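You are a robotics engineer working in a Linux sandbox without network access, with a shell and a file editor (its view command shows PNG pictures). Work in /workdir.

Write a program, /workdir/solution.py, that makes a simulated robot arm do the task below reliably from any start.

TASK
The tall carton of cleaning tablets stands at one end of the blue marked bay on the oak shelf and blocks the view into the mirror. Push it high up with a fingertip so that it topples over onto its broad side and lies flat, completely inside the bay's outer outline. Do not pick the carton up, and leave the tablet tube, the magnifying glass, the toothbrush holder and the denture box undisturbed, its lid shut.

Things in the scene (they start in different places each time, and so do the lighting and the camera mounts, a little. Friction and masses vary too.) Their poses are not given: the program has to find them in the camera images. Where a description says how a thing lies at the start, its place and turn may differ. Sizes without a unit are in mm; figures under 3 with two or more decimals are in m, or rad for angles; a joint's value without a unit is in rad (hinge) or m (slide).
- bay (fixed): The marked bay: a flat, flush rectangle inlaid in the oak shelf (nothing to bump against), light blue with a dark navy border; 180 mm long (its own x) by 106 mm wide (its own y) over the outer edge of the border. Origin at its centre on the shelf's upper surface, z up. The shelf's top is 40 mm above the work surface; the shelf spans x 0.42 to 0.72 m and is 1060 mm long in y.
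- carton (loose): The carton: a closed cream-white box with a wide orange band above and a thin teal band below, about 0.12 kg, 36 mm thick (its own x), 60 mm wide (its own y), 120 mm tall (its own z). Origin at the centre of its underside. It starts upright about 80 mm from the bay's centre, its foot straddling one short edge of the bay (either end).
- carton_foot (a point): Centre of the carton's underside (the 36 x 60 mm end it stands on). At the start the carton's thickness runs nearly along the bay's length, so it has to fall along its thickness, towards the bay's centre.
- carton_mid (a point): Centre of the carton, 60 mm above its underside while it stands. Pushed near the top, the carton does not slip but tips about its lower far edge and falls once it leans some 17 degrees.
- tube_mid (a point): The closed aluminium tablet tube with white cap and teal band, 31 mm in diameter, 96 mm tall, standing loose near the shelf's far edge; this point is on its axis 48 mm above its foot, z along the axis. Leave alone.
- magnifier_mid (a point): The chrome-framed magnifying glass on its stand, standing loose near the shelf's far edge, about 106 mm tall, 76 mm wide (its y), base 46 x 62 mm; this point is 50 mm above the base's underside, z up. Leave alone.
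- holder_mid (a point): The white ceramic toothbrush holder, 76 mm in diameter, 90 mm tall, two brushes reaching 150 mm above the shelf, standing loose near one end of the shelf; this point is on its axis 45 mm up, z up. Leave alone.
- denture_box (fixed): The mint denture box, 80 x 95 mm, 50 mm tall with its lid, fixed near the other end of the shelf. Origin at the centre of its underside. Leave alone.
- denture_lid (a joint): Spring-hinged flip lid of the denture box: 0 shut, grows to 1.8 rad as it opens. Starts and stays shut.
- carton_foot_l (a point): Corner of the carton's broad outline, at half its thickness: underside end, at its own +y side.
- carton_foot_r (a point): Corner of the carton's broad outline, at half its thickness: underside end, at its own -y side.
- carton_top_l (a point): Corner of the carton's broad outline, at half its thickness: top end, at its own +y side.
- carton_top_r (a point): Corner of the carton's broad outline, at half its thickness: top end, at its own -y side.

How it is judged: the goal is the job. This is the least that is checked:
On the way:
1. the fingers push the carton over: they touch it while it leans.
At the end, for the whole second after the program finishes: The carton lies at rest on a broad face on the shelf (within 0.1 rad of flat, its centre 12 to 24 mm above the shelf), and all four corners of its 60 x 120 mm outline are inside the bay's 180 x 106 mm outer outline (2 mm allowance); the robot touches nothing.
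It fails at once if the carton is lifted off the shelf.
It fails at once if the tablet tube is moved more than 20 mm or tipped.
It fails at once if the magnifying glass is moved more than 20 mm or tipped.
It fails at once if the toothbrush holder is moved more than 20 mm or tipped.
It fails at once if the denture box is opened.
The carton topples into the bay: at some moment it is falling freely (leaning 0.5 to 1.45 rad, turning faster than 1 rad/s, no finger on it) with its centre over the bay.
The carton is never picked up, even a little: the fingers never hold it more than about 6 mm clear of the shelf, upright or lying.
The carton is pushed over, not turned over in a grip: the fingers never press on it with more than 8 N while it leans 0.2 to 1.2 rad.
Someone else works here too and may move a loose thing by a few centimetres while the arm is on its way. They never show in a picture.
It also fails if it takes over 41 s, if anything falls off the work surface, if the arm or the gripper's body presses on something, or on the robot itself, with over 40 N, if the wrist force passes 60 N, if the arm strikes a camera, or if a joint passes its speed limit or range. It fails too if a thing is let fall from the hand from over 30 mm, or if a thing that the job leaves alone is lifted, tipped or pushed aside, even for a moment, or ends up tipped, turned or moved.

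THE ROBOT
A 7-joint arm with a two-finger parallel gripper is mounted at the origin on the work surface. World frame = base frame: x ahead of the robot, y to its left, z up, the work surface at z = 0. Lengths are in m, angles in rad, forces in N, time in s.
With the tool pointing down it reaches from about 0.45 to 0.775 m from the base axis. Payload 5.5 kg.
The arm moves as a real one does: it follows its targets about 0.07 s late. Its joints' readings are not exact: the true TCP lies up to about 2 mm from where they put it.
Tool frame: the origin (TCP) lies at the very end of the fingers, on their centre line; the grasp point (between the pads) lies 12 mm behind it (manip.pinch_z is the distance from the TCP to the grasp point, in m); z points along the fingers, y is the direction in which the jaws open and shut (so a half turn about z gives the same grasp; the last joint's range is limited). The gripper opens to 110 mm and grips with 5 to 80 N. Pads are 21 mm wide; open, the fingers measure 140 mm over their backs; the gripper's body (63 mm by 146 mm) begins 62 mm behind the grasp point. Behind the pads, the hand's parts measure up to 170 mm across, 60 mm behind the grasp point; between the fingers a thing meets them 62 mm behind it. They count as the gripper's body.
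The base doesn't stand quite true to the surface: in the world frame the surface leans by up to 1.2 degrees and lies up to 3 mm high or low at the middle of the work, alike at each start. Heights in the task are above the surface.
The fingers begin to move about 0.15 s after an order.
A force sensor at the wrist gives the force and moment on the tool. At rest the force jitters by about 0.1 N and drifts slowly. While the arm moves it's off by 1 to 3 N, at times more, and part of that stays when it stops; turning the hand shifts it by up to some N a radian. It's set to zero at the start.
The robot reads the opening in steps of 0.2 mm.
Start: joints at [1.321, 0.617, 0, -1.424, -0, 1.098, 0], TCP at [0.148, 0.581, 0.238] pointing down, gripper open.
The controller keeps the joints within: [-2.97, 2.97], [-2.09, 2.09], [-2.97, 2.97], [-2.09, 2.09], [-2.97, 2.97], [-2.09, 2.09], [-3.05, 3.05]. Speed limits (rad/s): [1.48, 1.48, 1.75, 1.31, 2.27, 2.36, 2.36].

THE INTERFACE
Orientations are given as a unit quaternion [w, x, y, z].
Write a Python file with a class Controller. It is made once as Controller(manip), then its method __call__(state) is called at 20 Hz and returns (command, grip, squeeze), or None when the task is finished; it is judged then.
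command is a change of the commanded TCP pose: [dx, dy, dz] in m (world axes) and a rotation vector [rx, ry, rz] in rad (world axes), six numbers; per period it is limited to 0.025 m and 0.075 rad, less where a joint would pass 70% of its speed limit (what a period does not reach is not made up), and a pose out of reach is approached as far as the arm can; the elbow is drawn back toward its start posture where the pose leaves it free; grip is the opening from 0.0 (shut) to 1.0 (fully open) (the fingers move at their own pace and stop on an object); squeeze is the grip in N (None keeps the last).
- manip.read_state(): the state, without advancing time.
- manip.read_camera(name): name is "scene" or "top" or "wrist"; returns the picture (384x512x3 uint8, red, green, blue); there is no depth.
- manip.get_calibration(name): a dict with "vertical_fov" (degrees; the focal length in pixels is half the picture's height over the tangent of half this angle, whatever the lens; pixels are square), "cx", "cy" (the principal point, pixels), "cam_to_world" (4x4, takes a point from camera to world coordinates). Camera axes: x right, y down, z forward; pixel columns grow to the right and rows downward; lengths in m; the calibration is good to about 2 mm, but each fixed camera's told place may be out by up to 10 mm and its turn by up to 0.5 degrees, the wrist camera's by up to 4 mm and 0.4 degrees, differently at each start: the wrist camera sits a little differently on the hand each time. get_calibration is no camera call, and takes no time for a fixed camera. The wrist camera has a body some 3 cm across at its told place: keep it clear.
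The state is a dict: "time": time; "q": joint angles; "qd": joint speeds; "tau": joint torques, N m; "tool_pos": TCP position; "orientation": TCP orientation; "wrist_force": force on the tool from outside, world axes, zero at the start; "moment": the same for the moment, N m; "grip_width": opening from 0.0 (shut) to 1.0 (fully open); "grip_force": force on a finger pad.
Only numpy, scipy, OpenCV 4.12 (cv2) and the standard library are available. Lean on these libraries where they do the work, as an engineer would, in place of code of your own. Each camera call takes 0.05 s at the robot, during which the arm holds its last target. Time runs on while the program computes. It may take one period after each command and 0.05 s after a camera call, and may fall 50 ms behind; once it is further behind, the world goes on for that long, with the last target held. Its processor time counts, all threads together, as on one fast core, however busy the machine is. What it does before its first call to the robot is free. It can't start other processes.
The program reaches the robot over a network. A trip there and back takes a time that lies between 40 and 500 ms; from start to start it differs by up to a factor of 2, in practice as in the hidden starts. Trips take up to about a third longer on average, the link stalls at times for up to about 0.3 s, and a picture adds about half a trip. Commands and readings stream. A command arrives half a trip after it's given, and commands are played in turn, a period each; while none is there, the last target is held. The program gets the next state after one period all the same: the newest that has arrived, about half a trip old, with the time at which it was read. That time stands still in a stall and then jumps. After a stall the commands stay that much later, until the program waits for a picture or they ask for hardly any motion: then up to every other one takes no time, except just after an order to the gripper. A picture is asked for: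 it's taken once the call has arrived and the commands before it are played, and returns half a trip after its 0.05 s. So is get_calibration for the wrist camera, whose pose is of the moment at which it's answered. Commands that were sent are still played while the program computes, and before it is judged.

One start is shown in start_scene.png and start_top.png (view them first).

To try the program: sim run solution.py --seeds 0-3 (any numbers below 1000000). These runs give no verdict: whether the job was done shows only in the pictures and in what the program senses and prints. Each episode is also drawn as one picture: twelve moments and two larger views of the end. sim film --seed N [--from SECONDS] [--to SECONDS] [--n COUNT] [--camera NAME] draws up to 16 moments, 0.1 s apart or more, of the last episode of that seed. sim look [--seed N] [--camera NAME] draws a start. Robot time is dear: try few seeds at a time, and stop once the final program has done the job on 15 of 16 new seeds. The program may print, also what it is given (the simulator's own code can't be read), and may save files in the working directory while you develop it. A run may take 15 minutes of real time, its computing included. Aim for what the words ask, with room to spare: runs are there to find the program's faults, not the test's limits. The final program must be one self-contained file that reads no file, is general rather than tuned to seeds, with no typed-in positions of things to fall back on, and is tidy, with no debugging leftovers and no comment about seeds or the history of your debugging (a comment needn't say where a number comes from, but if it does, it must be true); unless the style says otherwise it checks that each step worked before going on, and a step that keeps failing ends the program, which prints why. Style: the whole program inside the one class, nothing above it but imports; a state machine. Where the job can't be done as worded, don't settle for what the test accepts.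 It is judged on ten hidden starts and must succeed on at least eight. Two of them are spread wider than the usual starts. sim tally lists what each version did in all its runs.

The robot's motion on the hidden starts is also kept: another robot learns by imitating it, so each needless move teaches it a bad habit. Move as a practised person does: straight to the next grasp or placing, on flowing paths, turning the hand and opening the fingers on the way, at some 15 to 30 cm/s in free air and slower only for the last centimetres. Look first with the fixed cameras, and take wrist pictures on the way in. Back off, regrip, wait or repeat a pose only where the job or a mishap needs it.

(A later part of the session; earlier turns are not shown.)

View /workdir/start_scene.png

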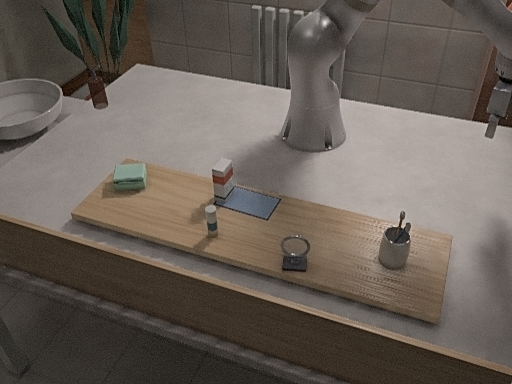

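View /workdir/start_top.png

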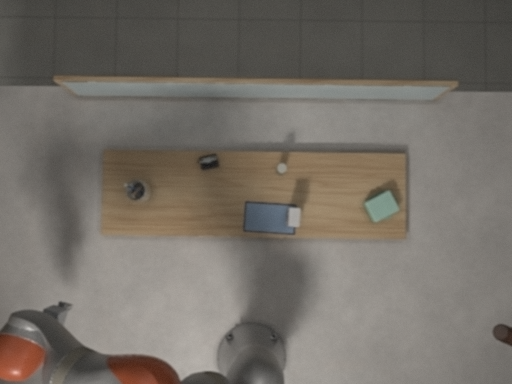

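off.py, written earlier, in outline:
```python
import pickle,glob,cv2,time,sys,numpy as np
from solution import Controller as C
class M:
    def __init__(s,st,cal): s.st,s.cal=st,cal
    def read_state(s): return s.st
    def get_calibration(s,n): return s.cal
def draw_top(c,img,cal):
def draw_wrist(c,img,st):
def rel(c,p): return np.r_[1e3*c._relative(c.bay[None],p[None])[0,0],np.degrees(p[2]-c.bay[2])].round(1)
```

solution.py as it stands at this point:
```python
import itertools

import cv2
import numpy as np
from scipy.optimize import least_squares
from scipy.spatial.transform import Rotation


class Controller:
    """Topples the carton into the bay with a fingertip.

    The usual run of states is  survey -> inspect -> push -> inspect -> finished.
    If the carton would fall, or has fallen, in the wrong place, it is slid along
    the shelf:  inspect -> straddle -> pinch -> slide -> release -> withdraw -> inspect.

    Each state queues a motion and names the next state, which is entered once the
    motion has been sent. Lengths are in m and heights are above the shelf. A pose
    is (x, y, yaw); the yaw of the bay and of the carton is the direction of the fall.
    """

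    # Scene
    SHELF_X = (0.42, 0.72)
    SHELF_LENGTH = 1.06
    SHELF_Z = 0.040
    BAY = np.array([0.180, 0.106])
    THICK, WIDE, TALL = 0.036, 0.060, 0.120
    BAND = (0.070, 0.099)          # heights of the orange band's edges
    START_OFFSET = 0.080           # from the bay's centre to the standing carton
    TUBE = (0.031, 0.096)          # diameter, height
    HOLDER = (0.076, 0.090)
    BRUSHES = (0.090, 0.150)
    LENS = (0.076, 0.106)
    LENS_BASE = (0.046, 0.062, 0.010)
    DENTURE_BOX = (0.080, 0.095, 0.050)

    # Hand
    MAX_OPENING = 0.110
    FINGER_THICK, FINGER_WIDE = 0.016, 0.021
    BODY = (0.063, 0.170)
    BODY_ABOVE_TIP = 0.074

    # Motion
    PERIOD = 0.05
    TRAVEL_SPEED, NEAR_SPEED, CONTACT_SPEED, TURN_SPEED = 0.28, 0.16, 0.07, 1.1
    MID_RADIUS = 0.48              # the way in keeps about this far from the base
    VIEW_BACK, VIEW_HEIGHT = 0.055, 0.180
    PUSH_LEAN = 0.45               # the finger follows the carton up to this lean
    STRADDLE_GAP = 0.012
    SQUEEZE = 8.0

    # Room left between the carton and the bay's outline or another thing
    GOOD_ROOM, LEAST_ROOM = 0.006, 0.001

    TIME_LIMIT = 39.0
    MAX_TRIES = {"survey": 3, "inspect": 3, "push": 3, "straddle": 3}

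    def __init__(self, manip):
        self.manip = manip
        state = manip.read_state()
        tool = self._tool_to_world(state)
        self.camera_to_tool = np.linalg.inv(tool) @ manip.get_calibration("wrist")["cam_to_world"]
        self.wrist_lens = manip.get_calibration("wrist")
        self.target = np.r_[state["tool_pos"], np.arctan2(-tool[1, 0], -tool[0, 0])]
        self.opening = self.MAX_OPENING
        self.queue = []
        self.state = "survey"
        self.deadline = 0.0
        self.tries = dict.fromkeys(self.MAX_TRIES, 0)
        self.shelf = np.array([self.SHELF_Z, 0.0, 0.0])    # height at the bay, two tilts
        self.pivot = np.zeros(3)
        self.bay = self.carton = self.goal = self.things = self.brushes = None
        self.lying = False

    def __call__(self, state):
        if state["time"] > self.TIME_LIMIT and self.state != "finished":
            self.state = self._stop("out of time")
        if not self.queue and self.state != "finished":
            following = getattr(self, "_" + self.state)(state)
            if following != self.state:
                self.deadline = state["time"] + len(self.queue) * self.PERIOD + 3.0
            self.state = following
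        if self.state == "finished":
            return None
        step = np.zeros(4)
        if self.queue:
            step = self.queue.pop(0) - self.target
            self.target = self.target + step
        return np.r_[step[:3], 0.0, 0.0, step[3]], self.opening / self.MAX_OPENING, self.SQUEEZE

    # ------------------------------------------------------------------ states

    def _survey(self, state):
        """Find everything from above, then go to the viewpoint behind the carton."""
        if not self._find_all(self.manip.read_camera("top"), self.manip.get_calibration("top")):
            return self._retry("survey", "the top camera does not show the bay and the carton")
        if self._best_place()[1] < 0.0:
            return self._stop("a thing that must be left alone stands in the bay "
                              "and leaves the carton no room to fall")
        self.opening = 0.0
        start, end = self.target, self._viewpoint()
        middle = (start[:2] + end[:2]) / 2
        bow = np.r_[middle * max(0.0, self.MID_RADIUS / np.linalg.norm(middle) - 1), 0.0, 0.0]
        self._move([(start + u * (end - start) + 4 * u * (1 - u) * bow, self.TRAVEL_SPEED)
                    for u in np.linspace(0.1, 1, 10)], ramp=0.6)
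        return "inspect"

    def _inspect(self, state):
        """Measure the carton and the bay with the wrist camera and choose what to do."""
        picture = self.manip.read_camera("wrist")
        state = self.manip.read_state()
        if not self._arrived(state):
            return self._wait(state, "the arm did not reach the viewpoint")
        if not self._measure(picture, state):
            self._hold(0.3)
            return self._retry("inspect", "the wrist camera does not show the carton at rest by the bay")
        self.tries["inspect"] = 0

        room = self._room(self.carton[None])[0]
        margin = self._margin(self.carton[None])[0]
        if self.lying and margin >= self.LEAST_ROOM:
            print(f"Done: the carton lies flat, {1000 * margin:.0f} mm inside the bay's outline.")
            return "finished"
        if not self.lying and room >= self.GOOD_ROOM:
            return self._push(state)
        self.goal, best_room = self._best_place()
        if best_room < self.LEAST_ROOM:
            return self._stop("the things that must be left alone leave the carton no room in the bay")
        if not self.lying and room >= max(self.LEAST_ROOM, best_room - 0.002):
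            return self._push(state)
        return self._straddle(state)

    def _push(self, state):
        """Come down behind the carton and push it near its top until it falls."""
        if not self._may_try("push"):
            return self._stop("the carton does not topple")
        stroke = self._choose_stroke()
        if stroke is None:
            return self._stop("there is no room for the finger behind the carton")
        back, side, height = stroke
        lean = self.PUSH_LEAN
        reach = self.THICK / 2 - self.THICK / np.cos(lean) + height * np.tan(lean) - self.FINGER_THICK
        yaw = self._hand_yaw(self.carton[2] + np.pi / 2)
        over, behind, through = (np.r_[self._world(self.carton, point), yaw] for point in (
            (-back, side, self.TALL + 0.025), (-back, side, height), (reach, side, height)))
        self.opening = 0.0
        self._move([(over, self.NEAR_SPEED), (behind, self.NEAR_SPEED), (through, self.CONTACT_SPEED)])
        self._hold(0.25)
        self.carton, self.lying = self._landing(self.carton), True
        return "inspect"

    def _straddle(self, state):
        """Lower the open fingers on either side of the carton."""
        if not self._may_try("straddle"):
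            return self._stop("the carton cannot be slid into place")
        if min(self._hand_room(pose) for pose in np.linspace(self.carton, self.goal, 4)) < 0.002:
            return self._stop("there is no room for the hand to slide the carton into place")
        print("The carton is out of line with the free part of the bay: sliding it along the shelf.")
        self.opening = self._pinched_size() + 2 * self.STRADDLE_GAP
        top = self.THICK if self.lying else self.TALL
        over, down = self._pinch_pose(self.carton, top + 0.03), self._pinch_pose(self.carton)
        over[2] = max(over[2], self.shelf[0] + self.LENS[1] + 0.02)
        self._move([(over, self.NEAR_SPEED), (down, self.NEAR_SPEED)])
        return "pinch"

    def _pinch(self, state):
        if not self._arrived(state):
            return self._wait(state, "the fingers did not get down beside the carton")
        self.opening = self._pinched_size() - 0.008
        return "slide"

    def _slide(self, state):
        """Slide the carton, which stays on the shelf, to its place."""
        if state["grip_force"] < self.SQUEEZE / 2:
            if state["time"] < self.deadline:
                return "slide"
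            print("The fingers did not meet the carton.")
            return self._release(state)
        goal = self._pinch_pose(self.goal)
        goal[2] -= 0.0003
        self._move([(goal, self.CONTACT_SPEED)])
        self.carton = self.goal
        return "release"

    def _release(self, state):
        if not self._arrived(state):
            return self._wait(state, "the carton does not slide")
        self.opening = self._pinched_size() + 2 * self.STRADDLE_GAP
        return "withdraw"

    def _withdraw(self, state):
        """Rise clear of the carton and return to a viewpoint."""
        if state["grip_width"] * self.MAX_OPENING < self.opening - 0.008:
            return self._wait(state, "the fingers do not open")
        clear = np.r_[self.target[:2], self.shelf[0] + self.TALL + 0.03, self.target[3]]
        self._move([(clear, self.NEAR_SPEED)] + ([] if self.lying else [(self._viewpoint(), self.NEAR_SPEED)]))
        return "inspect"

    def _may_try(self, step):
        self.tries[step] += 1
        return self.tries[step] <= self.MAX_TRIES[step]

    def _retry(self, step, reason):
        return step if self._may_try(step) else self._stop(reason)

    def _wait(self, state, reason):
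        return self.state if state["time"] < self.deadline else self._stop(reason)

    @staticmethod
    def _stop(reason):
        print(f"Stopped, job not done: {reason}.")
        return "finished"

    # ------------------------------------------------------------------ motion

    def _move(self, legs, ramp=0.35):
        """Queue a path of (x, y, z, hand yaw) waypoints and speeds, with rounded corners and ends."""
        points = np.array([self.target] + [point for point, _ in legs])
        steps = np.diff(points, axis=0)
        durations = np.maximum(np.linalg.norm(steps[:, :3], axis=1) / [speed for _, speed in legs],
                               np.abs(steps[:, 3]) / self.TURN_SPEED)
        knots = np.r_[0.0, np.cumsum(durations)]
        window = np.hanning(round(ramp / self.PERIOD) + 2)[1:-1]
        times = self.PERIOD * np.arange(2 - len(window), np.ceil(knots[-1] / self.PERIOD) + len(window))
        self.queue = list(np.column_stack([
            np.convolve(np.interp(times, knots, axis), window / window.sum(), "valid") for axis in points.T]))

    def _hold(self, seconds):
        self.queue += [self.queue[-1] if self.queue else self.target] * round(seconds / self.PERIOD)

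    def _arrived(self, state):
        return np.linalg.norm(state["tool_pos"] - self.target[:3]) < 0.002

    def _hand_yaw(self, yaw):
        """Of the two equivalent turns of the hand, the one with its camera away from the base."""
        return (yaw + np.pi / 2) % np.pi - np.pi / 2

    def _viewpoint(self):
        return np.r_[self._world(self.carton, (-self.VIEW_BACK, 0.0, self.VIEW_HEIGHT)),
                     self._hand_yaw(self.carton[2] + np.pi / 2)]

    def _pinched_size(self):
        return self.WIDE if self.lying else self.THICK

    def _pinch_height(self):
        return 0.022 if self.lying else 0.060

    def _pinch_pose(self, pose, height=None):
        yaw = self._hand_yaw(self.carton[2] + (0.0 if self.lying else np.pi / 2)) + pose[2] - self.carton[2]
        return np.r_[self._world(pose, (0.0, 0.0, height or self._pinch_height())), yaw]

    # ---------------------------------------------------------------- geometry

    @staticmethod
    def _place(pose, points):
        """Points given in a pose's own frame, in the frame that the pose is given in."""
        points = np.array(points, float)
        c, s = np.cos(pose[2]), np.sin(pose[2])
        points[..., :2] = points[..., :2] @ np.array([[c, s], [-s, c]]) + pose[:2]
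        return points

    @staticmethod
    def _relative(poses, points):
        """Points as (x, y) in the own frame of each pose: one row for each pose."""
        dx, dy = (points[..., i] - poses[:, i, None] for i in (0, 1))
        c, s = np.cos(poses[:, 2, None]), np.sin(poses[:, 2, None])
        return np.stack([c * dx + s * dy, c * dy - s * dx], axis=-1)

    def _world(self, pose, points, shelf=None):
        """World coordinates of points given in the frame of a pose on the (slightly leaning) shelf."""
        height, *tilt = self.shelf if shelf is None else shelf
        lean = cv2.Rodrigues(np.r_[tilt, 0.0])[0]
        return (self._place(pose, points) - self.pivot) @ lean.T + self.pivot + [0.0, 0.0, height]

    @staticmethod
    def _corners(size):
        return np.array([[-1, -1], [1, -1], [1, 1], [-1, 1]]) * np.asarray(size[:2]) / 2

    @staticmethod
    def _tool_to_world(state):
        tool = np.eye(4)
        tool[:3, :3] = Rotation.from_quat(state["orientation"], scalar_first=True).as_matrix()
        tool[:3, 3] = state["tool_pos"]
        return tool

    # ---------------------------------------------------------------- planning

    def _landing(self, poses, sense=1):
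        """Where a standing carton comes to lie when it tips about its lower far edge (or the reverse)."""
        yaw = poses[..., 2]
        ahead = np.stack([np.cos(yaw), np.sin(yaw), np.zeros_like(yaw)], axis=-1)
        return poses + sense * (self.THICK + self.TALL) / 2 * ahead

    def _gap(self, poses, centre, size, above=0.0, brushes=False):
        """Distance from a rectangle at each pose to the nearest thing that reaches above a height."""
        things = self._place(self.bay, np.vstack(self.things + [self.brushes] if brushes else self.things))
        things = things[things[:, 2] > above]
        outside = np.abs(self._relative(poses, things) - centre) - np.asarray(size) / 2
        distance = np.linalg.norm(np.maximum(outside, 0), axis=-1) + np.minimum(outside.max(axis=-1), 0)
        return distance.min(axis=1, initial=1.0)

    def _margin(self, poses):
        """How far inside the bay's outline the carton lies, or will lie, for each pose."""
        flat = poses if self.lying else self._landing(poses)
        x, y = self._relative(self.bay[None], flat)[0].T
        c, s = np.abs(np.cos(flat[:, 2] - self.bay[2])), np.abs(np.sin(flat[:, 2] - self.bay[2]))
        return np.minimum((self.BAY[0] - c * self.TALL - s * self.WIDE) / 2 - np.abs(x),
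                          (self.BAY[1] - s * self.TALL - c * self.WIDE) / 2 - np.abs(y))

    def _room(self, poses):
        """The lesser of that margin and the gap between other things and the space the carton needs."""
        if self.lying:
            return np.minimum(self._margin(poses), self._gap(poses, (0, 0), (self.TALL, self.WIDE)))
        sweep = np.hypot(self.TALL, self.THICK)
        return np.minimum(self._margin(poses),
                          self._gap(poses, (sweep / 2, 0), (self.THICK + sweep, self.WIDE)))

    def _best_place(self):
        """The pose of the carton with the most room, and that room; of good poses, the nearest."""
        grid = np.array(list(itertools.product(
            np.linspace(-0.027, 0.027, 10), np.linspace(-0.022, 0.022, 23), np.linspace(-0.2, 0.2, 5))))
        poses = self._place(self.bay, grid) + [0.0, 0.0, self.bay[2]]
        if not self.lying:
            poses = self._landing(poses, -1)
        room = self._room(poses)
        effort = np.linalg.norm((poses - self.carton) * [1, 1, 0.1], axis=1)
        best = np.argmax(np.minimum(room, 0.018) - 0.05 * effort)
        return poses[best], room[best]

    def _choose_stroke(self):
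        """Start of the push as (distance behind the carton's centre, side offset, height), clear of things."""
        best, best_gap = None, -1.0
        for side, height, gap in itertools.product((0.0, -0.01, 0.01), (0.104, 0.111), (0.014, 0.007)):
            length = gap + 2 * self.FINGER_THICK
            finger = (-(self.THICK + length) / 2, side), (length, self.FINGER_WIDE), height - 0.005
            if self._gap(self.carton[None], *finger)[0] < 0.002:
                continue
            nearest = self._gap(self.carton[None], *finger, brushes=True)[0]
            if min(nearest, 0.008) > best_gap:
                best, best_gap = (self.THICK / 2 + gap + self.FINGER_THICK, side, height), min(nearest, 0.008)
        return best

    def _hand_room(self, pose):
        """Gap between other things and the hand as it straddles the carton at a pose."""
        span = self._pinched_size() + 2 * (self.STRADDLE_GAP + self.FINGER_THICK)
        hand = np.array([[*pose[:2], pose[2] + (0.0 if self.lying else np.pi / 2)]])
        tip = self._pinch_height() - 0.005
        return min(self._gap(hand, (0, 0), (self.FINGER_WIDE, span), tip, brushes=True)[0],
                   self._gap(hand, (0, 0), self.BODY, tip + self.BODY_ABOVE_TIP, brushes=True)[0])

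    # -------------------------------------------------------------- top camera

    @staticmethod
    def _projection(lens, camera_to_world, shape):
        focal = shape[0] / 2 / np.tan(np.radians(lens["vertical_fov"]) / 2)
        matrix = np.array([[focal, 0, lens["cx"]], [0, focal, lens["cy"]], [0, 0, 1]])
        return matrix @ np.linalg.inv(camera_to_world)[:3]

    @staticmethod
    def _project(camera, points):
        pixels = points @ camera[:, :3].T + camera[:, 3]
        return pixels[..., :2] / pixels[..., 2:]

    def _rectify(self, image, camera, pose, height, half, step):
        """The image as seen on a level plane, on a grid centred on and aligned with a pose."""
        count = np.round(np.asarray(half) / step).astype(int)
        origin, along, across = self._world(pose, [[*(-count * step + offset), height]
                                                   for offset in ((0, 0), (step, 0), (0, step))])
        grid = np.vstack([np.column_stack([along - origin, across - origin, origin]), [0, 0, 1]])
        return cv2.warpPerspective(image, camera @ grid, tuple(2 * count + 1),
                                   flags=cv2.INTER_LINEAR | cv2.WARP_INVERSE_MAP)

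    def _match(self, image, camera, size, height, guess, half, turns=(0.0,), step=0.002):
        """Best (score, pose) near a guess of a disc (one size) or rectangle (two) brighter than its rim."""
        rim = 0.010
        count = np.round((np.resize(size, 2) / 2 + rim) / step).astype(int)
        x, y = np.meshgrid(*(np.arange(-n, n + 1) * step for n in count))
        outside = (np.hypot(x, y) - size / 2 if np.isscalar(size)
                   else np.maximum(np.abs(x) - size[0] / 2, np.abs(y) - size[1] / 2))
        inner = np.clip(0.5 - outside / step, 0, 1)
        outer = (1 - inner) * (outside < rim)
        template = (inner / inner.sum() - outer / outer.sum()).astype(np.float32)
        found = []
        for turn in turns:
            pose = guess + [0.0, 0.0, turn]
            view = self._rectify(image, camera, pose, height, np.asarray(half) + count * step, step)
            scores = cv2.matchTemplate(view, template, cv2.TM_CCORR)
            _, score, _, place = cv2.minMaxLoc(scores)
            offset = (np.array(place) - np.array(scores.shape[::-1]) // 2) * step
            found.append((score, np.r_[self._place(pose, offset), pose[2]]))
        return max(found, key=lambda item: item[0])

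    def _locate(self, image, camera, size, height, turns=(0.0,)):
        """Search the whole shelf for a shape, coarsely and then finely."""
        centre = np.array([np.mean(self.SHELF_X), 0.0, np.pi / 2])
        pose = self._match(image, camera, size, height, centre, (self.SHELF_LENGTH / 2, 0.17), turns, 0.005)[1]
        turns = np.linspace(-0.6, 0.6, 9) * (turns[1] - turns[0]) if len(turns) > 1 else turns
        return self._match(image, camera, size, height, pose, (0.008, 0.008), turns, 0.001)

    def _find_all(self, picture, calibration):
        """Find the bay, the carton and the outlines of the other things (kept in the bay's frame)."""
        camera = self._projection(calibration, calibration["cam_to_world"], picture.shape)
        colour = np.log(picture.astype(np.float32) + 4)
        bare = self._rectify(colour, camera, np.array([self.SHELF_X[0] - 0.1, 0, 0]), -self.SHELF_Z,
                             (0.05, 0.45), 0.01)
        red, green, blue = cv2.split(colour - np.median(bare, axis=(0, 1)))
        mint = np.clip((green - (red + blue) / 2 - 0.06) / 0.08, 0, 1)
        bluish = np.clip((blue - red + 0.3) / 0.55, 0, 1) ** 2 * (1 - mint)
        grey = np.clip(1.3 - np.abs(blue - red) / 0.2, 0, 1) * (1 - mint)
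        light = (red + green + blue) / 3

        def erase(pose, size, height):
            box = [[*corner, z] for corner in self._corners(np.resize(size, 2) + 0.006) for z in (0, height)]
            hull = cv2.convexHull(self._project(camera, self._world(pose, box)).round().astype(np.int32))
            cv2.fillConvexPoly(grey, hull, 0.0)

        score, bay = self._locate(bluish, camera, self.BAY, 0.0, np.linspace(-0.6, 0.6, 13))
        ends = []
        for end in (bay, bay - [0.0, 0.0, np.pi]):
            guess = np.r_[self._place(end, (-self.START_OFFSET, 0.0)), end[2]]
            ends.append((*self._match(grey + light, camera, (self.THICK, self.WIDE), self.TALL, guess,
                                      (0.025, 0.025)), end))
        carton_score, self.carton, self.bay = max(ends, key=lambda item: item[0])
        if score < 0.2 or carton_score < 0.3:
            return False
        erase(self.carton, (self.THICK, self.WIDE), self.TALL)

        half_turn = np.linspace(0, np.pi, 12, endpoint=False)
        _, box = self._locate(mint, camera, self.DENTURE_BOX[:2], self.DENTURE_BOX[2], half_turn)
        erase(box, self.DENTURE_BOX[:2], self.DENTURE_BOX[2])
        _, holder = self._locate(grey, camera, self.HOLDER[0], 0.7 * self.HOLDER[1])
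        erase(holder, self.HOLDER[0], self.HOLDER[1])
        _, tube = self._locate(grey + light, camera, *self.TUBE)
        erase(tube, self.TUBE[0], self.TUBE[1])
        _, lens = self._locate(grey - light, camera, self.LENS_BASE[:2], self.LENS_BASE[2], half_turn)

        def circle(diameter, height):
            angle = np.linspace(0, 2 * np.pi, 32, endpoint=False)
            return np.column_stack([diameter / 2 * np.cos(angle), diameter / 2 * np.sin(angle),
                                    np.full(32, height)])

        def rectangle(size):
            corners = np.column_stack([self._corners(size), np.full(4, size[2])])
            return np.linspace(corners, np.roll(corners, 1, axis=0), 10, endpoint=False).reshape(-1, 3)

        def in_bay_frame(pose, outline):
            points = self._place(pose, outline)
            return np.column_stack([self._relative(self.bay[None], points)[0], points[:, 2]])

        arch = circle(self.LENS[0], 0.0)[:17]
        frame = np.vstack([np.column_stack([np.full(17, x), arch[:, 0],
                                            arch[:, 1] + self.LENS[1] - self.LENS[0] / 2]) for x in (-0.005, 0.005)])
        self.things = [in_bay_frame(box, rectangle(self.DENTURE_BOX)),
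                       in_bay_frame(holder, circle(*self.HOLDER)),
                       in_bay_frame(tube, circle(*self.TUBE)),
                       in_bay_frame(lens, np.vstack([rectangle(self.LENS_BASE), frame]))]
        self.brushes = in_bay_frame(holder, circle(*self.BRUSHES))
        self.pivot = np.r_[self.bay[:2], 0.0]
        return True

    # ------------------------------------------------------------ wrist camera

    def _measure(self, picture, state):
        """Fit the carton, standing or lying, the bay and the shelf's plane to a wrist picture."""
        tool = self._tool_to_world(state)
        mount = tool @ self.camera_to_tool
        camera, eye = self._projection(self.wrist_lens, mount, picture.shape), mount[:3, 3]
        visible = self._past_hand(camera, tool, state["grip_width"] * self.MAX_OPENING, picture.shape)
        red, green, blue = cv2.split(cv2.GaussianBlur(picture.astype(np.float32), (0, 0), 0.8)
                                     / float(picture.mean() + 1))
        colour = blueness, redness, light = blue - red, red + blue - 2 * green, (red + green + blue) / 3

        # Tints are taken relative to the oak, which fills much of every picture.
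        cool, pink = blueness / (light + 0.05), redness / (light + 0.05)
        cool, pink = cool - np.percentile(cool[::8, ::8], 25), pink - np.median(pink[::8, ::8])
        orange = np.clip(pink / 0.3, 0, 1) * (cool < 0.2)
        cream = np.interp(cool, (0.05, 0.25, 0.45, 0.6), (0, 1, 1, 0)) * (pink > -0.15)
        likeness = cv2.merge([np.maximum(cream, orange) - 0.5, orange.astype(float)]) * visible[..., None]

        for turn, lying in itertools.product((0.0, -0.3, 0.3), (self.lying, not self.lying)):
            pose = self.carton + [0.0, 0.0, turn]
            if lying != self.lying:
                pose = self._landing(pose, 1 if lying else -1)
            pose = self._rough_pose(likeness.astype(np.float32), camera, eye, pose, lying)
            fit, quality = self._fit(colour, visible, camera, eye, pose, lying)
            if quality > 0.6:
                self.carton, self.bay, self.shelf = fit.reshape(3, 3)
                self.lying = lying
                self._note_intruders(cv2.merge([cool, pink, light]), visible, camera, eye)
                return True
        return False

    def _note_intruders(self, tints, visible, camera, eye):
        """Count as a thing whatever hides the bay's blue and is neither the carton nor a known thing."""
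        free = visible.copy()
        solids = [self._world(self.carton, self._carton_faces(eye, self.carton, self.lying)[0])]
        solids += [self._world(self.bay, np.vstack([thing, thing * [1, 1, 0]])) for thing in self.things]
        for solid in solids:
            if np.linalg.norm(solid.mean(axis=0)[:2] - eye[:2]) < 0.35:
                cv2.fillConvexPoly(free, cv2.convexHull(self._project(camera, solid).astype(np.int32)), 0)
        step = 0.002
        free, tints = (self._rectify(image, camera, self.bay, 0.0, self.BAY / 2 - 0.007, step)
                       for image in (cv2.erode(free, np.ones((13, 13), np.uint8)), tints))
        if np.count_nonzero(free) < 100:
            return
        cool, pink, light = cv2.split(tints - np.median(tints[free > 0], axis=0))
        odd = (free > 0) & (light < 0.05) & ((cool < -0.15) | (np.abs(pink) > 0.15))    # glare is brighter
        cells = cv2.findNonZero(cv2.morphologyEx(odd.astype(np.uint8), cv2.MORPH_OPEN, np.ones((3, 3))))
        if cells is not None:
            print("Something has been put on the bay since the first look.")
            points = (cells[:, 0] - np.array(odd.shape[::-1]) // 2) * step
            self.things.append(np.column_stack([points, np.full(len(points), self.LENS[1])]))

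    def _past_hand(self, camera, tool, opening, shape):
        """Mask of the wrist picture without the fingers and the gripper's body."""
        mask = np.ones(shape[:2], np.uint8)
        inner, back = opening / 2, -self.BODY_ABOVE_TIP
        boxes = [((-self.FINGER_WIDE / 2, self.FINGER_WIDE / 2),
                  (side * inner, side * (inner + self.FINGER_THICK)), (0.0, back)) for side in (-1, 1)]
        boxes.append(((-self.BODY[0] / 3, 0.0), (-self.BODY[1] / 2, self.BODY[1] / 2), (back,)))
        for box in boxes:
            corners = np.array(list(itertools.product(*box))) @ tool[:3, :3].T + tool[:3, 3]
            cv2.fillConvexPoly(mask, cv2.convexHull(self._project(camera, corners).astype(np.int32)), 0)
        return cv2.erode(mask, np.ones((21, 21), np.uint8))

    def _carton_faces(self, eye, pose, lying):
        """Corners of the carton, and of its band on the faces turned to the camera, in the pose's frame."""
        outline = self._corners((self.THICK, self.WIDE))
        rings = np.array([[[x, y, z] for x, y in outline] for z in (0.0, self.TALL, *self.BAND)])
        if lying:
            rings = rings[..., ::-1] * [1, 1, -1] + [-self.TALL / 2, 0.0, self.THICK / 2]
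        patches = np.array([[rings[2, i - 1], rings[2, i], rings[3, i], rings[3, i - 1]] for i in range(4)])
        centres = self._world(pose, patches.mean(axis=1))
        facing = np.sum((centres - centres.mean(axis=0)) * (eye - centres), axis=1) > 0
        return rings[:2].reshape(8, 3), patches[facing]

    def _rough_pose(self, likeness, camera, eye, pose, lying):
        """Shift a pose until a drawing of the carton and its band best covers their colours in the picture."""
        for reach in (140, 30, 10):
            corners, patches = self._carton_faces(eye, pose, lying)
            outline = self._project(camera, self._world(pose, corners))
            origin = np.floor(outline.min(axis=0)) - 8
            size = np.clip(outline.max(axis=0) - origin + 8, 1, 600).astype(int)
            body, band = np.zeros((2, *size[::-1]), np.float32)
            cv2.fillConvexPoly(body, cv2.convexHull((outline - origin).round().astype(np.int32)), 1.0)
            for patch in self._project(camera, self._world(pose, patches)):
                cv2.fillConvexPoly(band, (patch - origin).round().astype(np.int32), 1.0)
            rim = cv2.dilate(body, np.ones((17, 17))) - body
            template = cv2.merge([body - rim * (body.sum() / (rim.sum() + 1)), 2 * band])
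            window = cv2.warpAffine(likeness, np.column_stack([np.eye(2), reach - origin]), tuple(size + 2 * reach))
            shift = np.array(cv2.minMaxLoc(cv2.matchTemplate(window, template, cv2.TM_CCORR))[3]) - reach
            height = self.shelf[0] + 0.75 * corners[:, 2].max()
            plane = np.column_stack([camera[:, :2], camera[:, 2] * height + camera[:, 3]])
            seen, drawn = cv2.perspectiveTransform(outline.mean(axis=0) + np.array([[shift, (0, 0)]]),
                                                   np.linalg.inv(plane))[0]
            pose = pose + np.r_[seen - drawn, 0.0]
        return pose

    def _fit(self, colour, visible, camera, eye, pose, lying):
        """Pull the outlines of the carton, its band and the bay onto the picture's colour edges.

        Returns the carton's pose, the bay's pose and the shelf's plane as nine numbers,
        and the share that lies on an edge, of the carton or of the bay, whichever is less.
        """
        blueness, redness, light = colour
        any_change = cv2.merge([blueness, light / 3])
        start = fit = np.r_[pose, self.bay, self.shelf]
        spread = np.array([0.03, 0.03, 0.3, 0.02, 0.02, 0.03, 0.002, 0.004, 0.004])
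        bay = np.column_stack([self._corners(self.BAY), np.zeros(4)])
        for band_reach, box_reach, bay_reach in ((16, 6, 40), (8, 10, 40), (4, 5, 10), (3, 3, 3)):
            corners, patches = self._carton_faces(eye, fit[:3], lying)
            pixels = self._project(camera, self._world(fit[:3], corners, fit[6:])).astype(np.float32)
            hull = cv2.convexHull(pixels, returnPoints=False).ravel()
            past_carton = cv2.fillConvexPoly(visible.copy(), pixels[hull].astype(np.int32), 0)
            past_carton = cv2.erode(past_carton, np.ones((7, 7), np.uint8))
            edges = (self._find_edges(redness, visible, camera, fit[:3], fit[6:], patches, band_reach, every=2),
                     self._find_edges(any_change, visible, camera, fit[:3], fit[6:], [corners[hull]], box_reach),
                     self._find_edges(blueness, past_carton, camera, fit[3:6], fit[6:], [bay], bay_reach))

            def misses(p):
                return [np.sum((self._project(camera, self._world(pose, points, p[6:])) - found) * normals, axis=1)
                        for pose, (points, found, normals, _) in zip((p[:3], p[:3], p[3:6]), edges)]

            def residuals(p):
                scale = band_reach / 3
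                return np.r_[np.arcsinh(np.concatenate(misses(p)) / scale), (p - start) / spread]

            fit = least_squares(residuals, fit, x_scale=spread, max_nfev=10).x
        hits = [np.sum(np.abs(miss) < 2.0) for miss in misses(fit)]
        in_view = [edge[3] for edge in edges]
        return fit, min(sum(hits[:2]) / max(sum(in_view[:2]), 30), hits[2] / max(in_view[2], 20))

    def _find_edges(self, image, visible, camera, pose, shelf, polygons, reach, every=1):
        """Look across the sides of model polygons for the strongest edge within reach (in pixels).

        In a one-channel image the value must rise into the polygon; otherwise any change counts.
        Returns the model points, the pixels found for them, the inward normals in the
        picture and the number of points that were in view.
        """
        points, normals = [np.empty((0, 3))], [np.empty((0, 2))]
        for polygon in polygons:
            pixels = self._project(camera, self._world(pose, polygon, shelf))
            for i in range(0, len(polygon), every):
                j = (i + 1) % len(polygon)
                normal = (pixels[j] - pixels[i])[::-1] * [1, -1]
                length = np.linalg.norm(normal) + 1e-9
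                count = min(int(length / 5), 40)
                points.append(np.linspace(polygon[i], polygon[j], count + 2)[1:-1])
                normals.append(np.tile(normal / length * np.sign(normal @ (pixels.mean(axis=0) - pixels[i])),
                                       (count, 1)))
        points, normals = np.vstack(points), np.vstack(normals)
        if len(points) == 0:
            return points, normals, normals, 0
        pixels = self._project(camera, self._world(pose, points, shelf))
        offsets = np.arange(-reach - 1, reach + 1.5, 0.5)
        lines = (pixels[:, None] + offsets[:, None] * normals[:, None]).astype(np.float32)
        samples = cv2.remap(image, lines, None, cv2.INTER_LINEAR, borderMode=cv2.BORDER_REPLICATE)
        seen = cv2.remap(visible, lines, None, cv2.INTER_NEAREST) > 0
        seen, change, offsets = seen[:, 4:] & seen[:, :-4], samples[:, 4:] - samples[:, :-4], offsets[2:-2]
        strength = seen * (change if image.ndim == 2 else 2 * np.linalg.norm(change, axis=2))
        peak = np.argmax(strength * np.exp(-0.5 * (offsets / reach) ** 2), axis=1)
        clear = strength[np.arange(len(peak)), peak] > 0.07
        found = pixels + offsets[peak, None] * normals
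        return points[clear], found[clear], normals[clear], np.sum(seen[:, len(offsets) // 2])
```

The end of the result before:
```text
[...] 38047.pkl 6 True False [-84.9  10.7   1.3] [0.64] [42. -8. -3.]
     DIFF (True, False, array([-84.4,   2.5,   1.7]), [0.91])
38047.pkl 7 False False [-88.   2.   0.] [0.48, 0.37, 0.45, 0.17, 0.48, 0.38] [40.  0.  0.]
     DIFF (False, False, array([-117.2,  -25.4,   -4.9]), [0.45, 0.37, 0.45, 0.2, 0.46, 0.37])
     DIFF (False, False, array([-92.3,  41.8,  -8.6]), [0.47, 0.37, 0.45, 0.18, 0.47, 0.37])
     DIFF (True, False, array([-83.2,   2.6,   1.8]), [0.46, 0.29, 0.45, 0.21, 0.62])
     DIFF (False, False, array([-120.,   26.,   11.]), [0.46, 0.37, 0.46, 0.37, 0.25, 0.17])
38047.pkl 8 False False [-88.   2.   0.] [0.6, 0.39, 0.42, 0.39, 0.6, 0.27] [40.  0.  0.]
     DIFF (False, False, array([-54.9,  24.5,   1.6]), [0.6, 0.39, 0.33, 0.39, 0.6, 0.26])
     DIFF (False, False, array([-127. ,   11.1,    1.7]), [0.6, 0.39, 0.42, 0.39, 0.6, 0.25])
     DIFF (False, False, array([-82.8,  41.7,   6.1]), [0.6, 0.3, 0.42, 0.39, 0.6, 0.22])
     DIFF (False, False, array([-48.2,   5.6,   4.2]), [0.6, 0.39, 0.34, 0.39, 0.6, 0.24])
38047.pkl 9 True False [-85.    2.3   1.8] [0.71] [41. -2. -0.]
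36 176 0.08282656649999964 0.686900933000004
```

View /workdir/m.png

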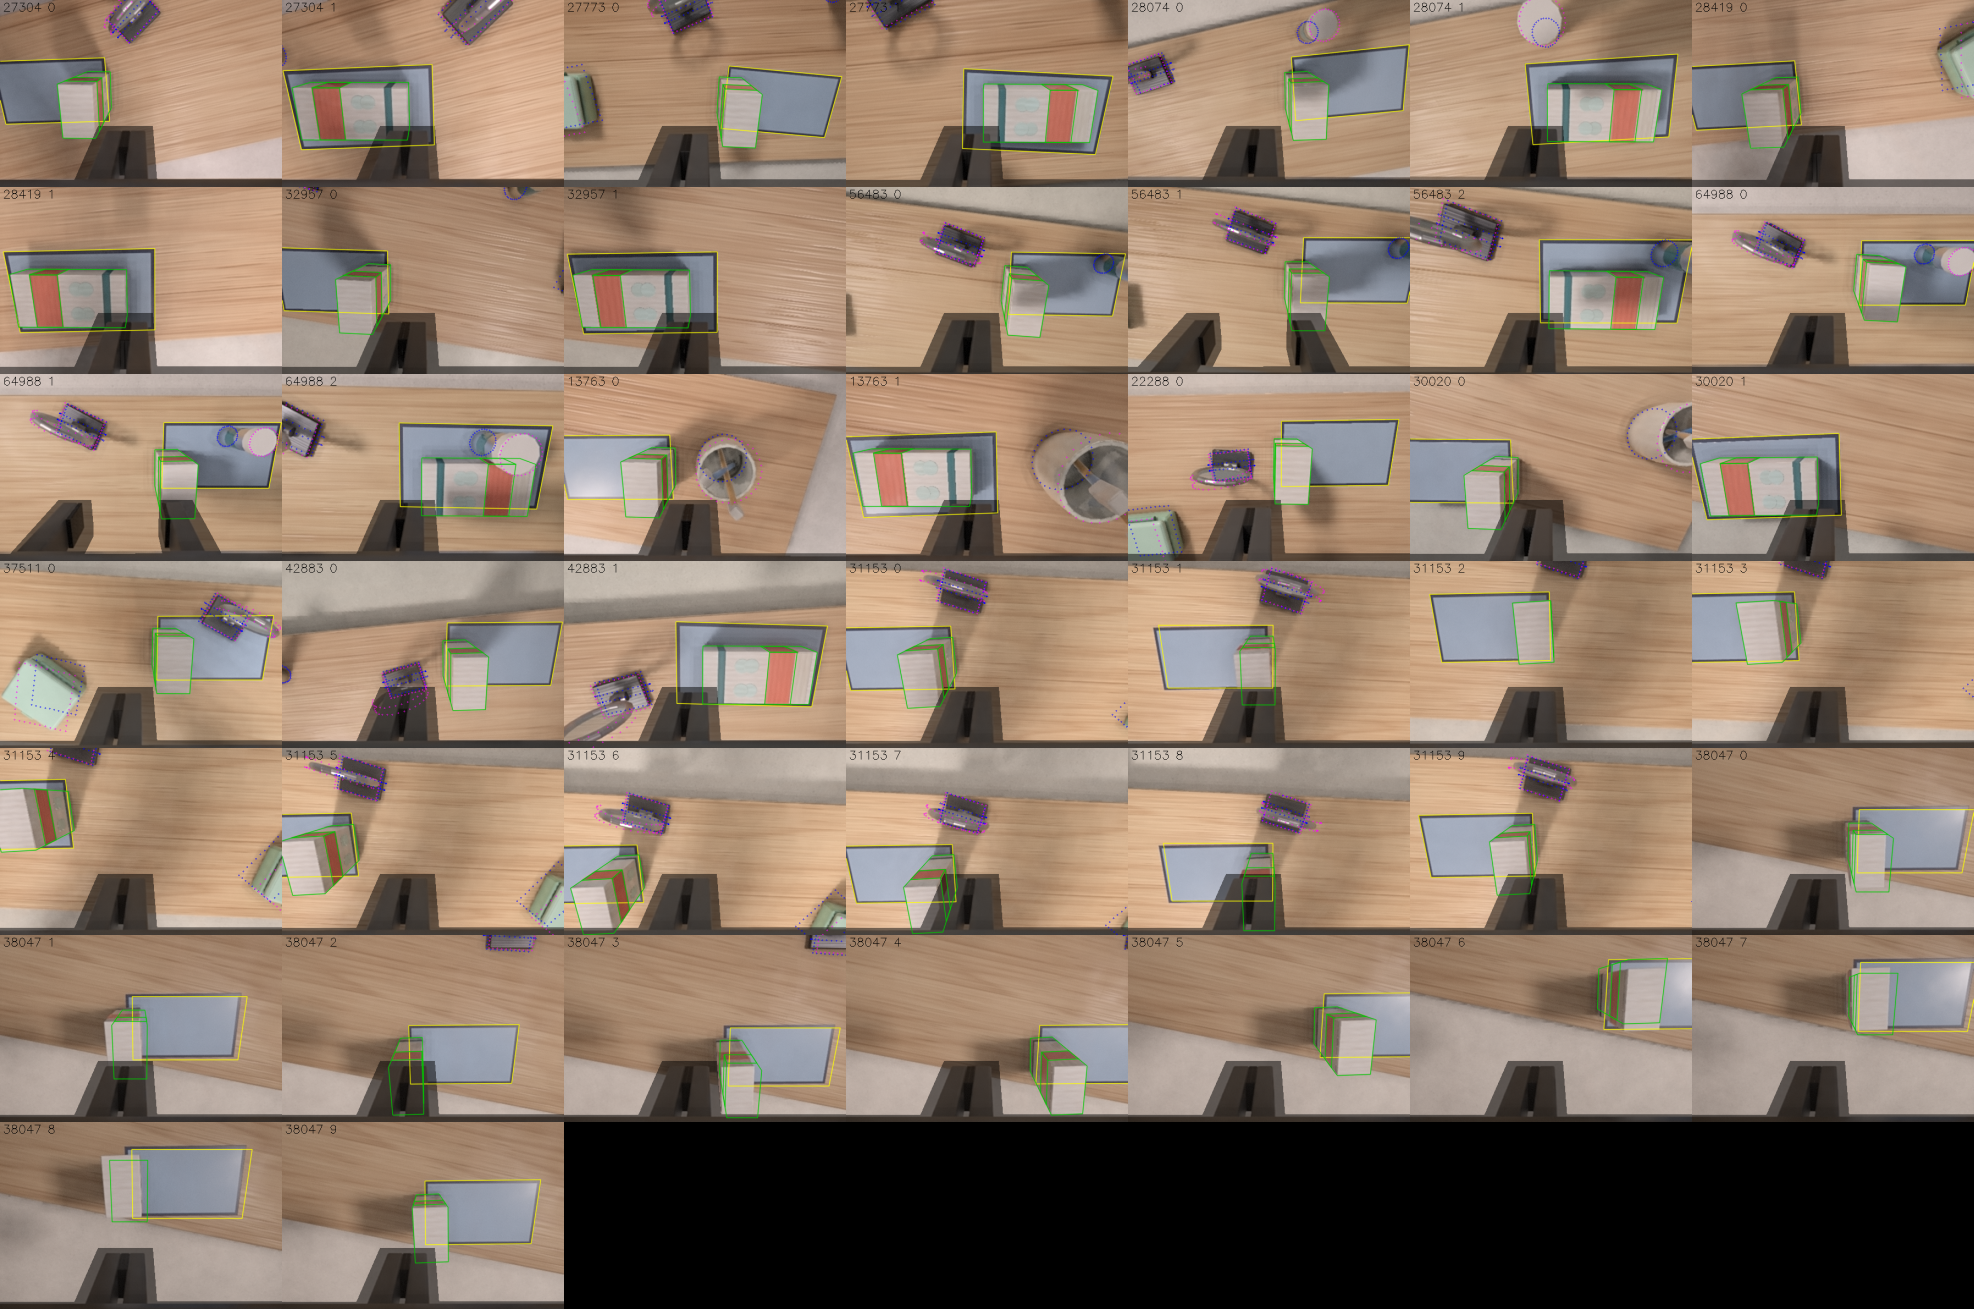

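```bash
cd /workdir; cat > t9.py <<'E'
from off import *
rows=[]
for f,k in [a.split(':') for a in sys.argv[1:]]:
    k=int(k); d=pickle.load(open(glob.glob(f'runs/*{f}.pkl')[0],'rb')); top=[p for p in d['pics'] if p['name']=='top'][0]
    p=[p for p in d['pics'] if p['name']=='wrist'][k]
    c=C(M(d['first'],d['lens'])); c._find_all(top['img'],top['cal'])
    if d['fits'] and k>0: a=d['fits'][k]['attrs']; c.carton=a['carton'].copy(); c.lying=bool(a['lying']); c.bay=a['bay'].copy()
    rp=[];rec=[]
    def r(*a):
        x=C._rough_pose(c,*a); rp.append((a,x)); return x
    def fe(*a,**k):
        r=C._find_edges(c,*a,**k); rec.append((a,r)); return r
    c._rough_pose=r; c._find_edges=fe; b0=c.bay.copy(); l=c.lying
    c._measure(p['img'],p['state']); c.carton=rp[0][1]; c.bay=b0; c.lying=l; c.shelf=np.array([.04,0,0])
    L=rp[0][0][0]; im=p['img'][...,::-1].copy()
    for a,r in rec[9:12]:
        px=c._project(a[2],c._world(a[3],r[0],a[4]))
        for u,v in zip(px,r[1]): cv2.circle(im,tuple(u.round().astype(int)),1,(0,255,0),-1);cv2.circle(im,tuple(v.round().astype(int)),1,(255,0,0),-1)
    lk=np.dstack([L[...,0]+.5,L[...,0]+.5-L[...,1],L[...,0]+.5])*255
    rows.append(np.hstack([lk.clip(0,255).astype('uint8'),draw_wrist(c,p['img'],p['state']),im]))
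cv2.imwrite('m.png',np.vstack(rows))
E
python3 t9.py 38047:0 38047:8 38047:6 31153:1 37511:0
```

View /workdir/m.png

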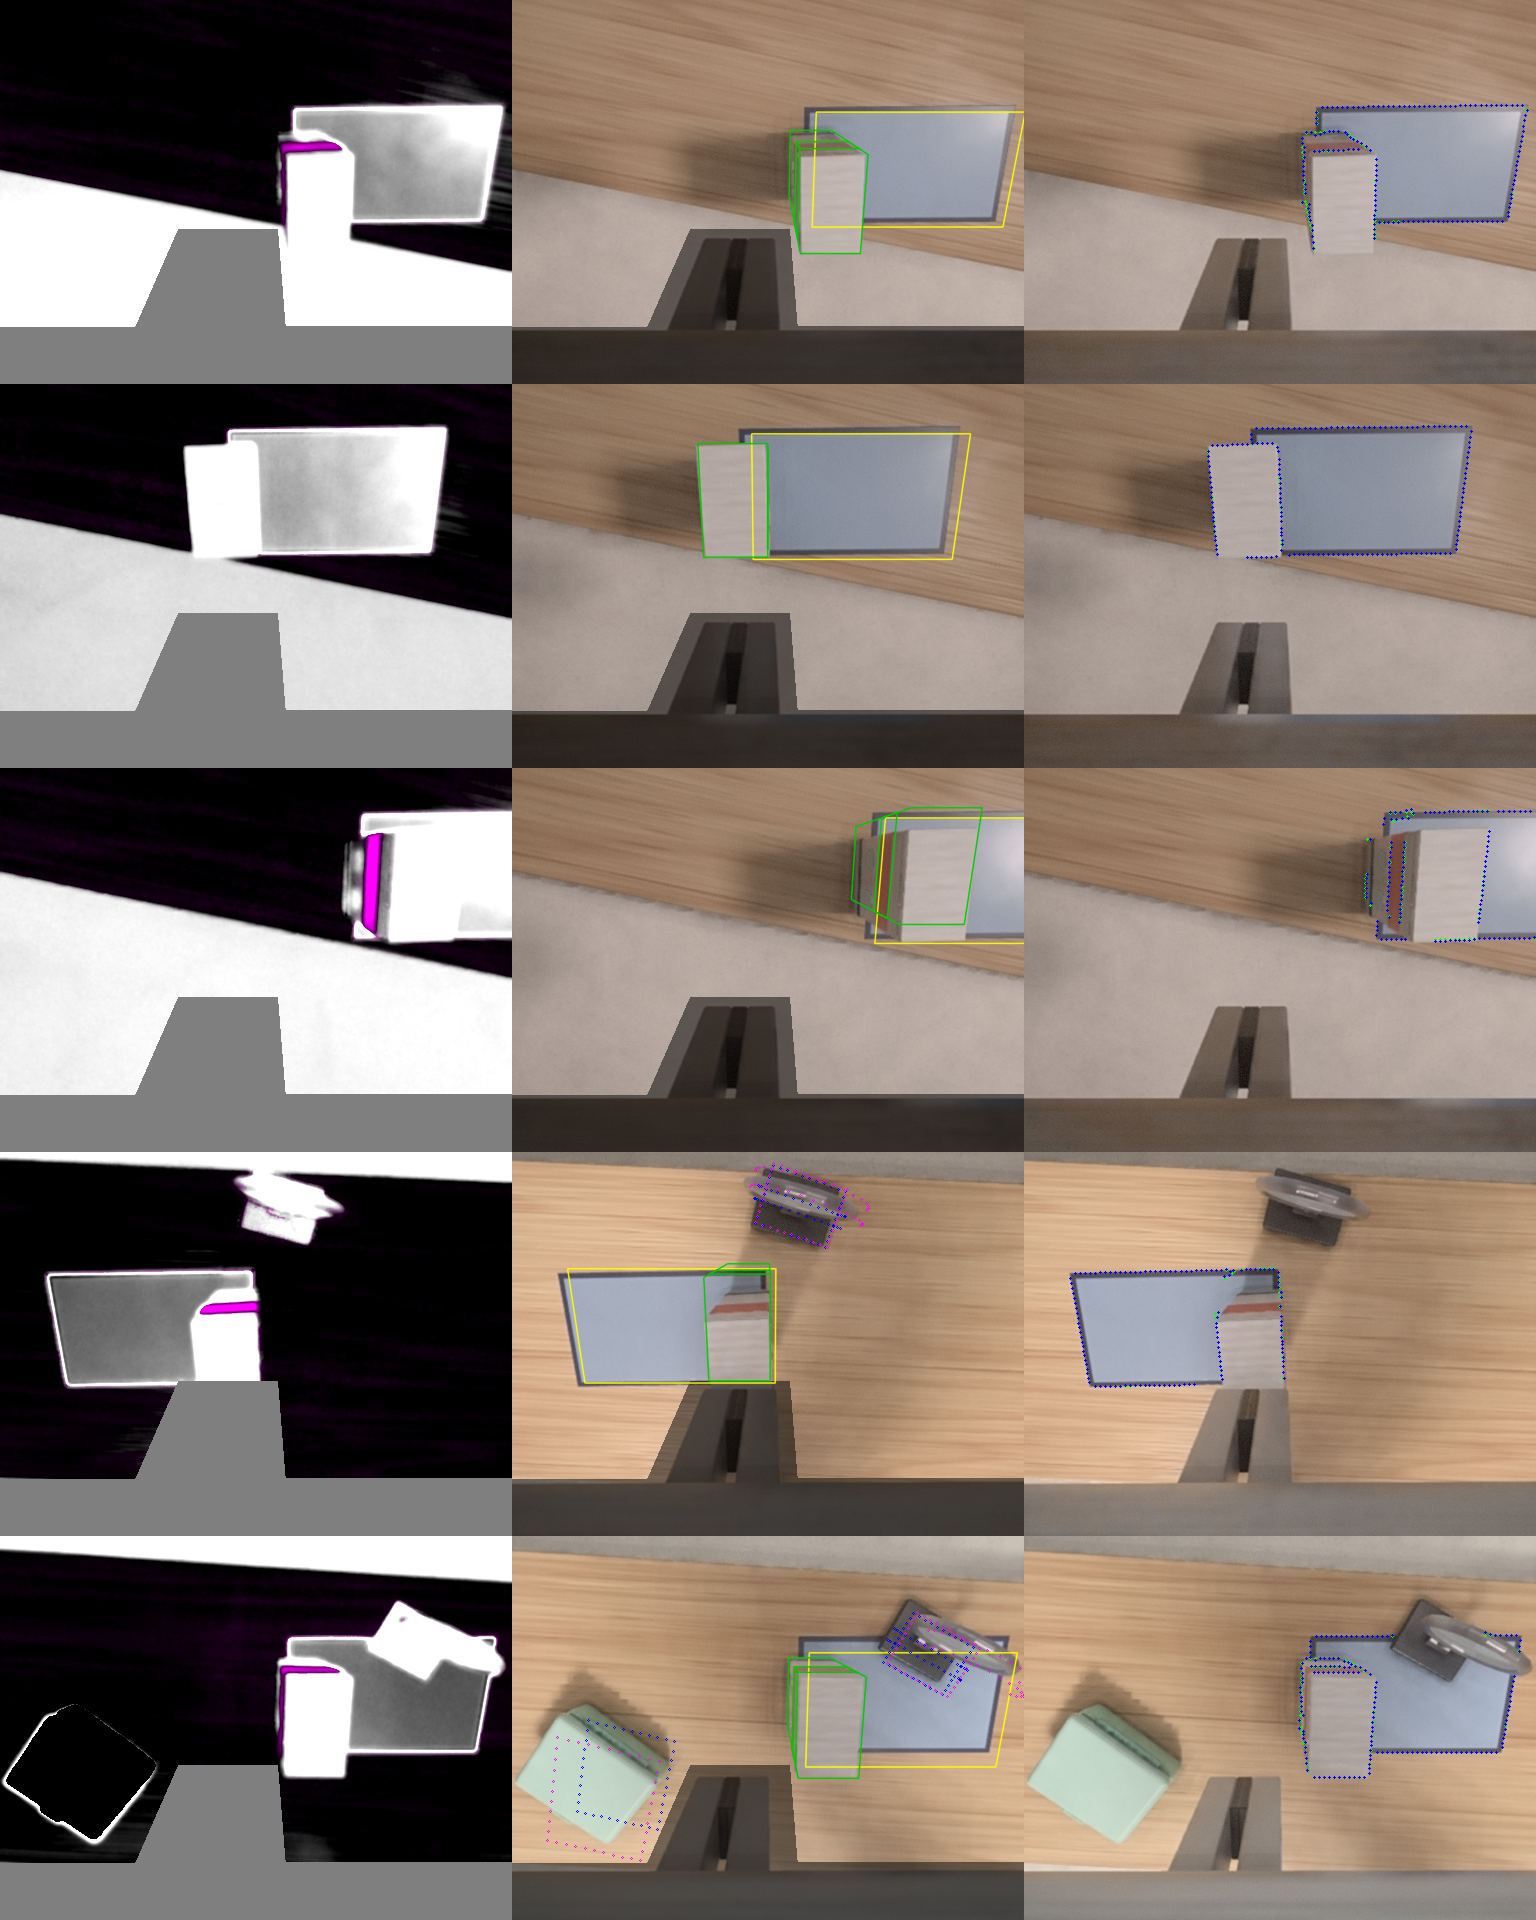

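```bash
cd /workdir; python3 - <<'E'
s=open('solution.py').read()
i=s.index("        # Tints are taken"); j=s.index("    def _note_intruders(")
s=s[:i]+'''        # Tints that shadows do not change: cool runs from 0 on the oak to 1 on the bay's blue.
        cool, pink = blueness / (light + 0.05), redness / (light + 0.05)
        oak, bay = np.percentile(cool[visible > 0][::16], (20, 97))
        cool, pink = (cool - oak) / max(bay - oak, 0.3), pink - np.median(pink[::8, ::8])
        orange = np.clip(pink / 0.3, 0, 1) * (cool < 0.3)
        cream = np.interp(cool, (0.1, 0.35, 0.68, 0.82), (0, 1, 1, 0)) * (pink > -0.15)
        likeness = (np.dstack([np.maximum(cream, orange) - 0.5, orange]) * visible[..., None]).astype(np.float32)

        fits = []
        for lying, turn in itertools.product((self.lying, not self.lying), (0.0, -0.25, 0.25)):
            pose = self.carton if lying == self.lying else self._landing(self.carton, 1 if lying else -1)
            pose = self._rough_pose(likeness, camera, eye, pose + [0.0, 0.0, turn], lying)
            fits.append((*self._fit(colour, visible, camera, eye, pose, lying), lying))
            if fits[-1][1] > self.SURE_FIT - 0.05 * len(fits):
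                break
        fit, quality, lying = max(fits, key=lambda item: item[1])
        if quality < self.FAIR_FIT:
            return False
        (self.carton, self.bay, self.shelf), self.lying = fit.reshape(3, 3), lying
        self._note_intruders(np.dstack([cool, pink, light]).astype(np.float32), visible, camera, eye)
        return True

'''+s[j:]
s=s.replace("    TIME_LIMIT =","    # Share of a fitted outline that lies on edges in the wrist picture\n    SURE_FIT, FAIR_FIT = 0.85, 0.6\n\n    TIME_LIMIT =")
s=s.replace("(cool < -0.15)","(cool < -0.25)")
s=s.replace('''        facing = np.sum((centres - centres.mean(axis=0)) * (eye - centres), axis=1) > 0
''','''        outward, sight = centres - centres.mean(axis=0), eye - centres
        facing = np.sum(outward * sight, axis=1) > 0.08 * np.linalg.norm(outward, axis=1) * np.linalg.norm(sight, axis=1)
''')
s=s.replace('''            past_carton = cv2.fillConvexPoly(''','''            top = corners[corners[:, 2] > self.THICK / 2]
            outlines = corners[hull], top[cv2.convexHull(top[:, :2].astype(np.float32), returnPoints=False).ravel()]
            past_carton = cv2.fillConvexPoly(''').replace("[corners[hull]], box_reach","outlines, box_reach")
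open('solution.py','w').write(s)
E
OMP_NUM_THREADS=1 python3 t8.py 7
```

```text
27304.pkl 0 True False [-78.2  -1.5  -2.6] [0.97] [37. -3.  4.]
27304.pkl 1 True True [ 0.5 -5.3 -2.6] [0.96] [38. -0. -1.]
27773.pkl 0 True False [-83.6   5.3   2.6] [0.82] [43. -7.  6.]
27773.pkl 1 True True [-3.8  8.5  2.5] [0.89] [44. -3.  7.]
28074.pkl 0 True False [-85.9  -0.8  -3.8] [0.86] [41. -7.  4.]
28074.pkl 1 True True [-6.7 -6.1 -3.8] [0.98] [42. -1.  5.]
28419.pkl 0 True False [-74.    1.8  -1.5] [0.82] [44. -1.  7.]
28419.pkl 1 True True [ 5.  -0.4 -1.5] [0.98] [46.  5. -0.]
32957.pkl 0 True False [-75.8  -1.9  -1. ] [0.8] [40. -9.  0.]
32957.pkl 1 True True [ 3.9 -2.9 -1. ] [0.94] [41. -6.  2.]
56483.pkl 0 True False [-83.    0.3  -3.6] [0.85] [40. -9. -1.]
56483.pkl 1 True False [-99.4 -13.9   0.6] [0.95] [40. -6. -1.]
56483.pkl 2 True True [-18.2 -14.   -0.3] [0.92] [40. -3.  5.]
64988.pkl 0 True False [-80.3   1.1  -3.2] [0.97] [40. -6.  2.]
64988.pkl 1 True False [-84.3 -18.3   1.2] [0.99] [41. -3.  3.]
64988.pkl 2 True True [ -2.3 -16.8   0.7] [0.83] [41. -1.  3.]
13763.pkl 0 True False [-78.5  -3.7  -1.9] [1.01] [43. -7. -2.]
13763.pkl 1 True True [ 2.2 -5.9 -1.9] [0.88] [44. 12. 11.]
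22288.pkl 0 True False [-84.5  -3.9  -1.5] [0.88] [40. -7.  3.]
30020.pkl 0 True False [-81.8   3.7  -1.9] [0.81] [44.  0.  5.]
30020.pkl 1 True True [-2.6  2.1 -1.4] [0.85] [ 46. -10.   8.]
37511.pkl 0 True False [-80.7   4.6  -0.6] [0.76, 0.76] [40. -7.  6.]
42883.pkl 0 True False [-77.2  -4.3   1.2] [0.98] [40. -7.  1.]
42883.pkl 1 True True [ 3.7 -3.2  1.1] [0.92] [41. -2.  7.]
31153.pkl 0 True False [-75.4  -4.8   2.3] [0.99] [41. -5.  0.]
31153.pkl 1 True False [-74.9  -4.9   1.9] [0.98] [40.  1.  0.]
31153.pkl 2 True False [-75.2  -5.    2.3] [1.0] [41. -2. -0.]
31153.pkl 3 True False [-75.6  -5.2   2.3] [0.99] [42. -4. -1.]
31153.pkl 4 True False [-75.2  -5.2   2.3] [0.98] [42. -1. -3.]
     DIFF (True, False, array([-78.3,  -7.1,  -5.3]), [0.68, 0.31, 0.53, 0.27, 0.19, 0.34])
31153.pkl 5 True False [-75.1  -4.7   2.2] [0.94] [41. -3.  2.]
31153.pkl 6 True False [-75.2  -5.2   2.3] [0.95] [41. -4. -3.]
31153.pkl 7 True False [-74.5  -4.8   2.1] [1.0] [39.  1. -3.]
31153.pkl 8 True False [-75.4  -5.2   1. ] [0.97] [39. -1. -1.]
31153.pkl 9 True False [-75.9  -5.2   2.2] [0.99] [41. -6. -2.]
38047.pkl 0 True False [-83.7   2.1   1.6] [0.71, 0.72, 0.7] [ 39. -13.  -0.]
38047.pkl 1 True False [-84.5   2.3   1.8] [0.86] [41.  1.  3.]
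38047.pkl 2 True False [-85.6   2.2   1.5] [1.0] [40. -2. -0.]
38047.pkl 3 True False [-83.3   2.1   3. ] [0.83] [ 39. -12.  -1.]
38047.pkl 4 True False [-84.7   2.3   2. ] [0.79, 0.79] [40. -3.  1.]
38047.pkl 5 True False [-84.9   2.3   1.7] [0.74, 0.75, 0.73] [40. -3.  3.]
38047.pkl 6 True False [-84.6   2.4   1.6] [0.94] [40. -3. -1.]
38047.pkl 7 True False [-83.    2.6   1.6] [0.77, 0.75] [ 41. -14.  -4.]
38047.pkl 8 True False [-84.7   2.7   1.5] [0.93] [41. -2. -1.]
38047.pkl 9 True False [-85.    2.3   1.7] [0.78, 0.78] [41. -3.  2.]
1 264 0.09018468100000021 0.544715465000003
```

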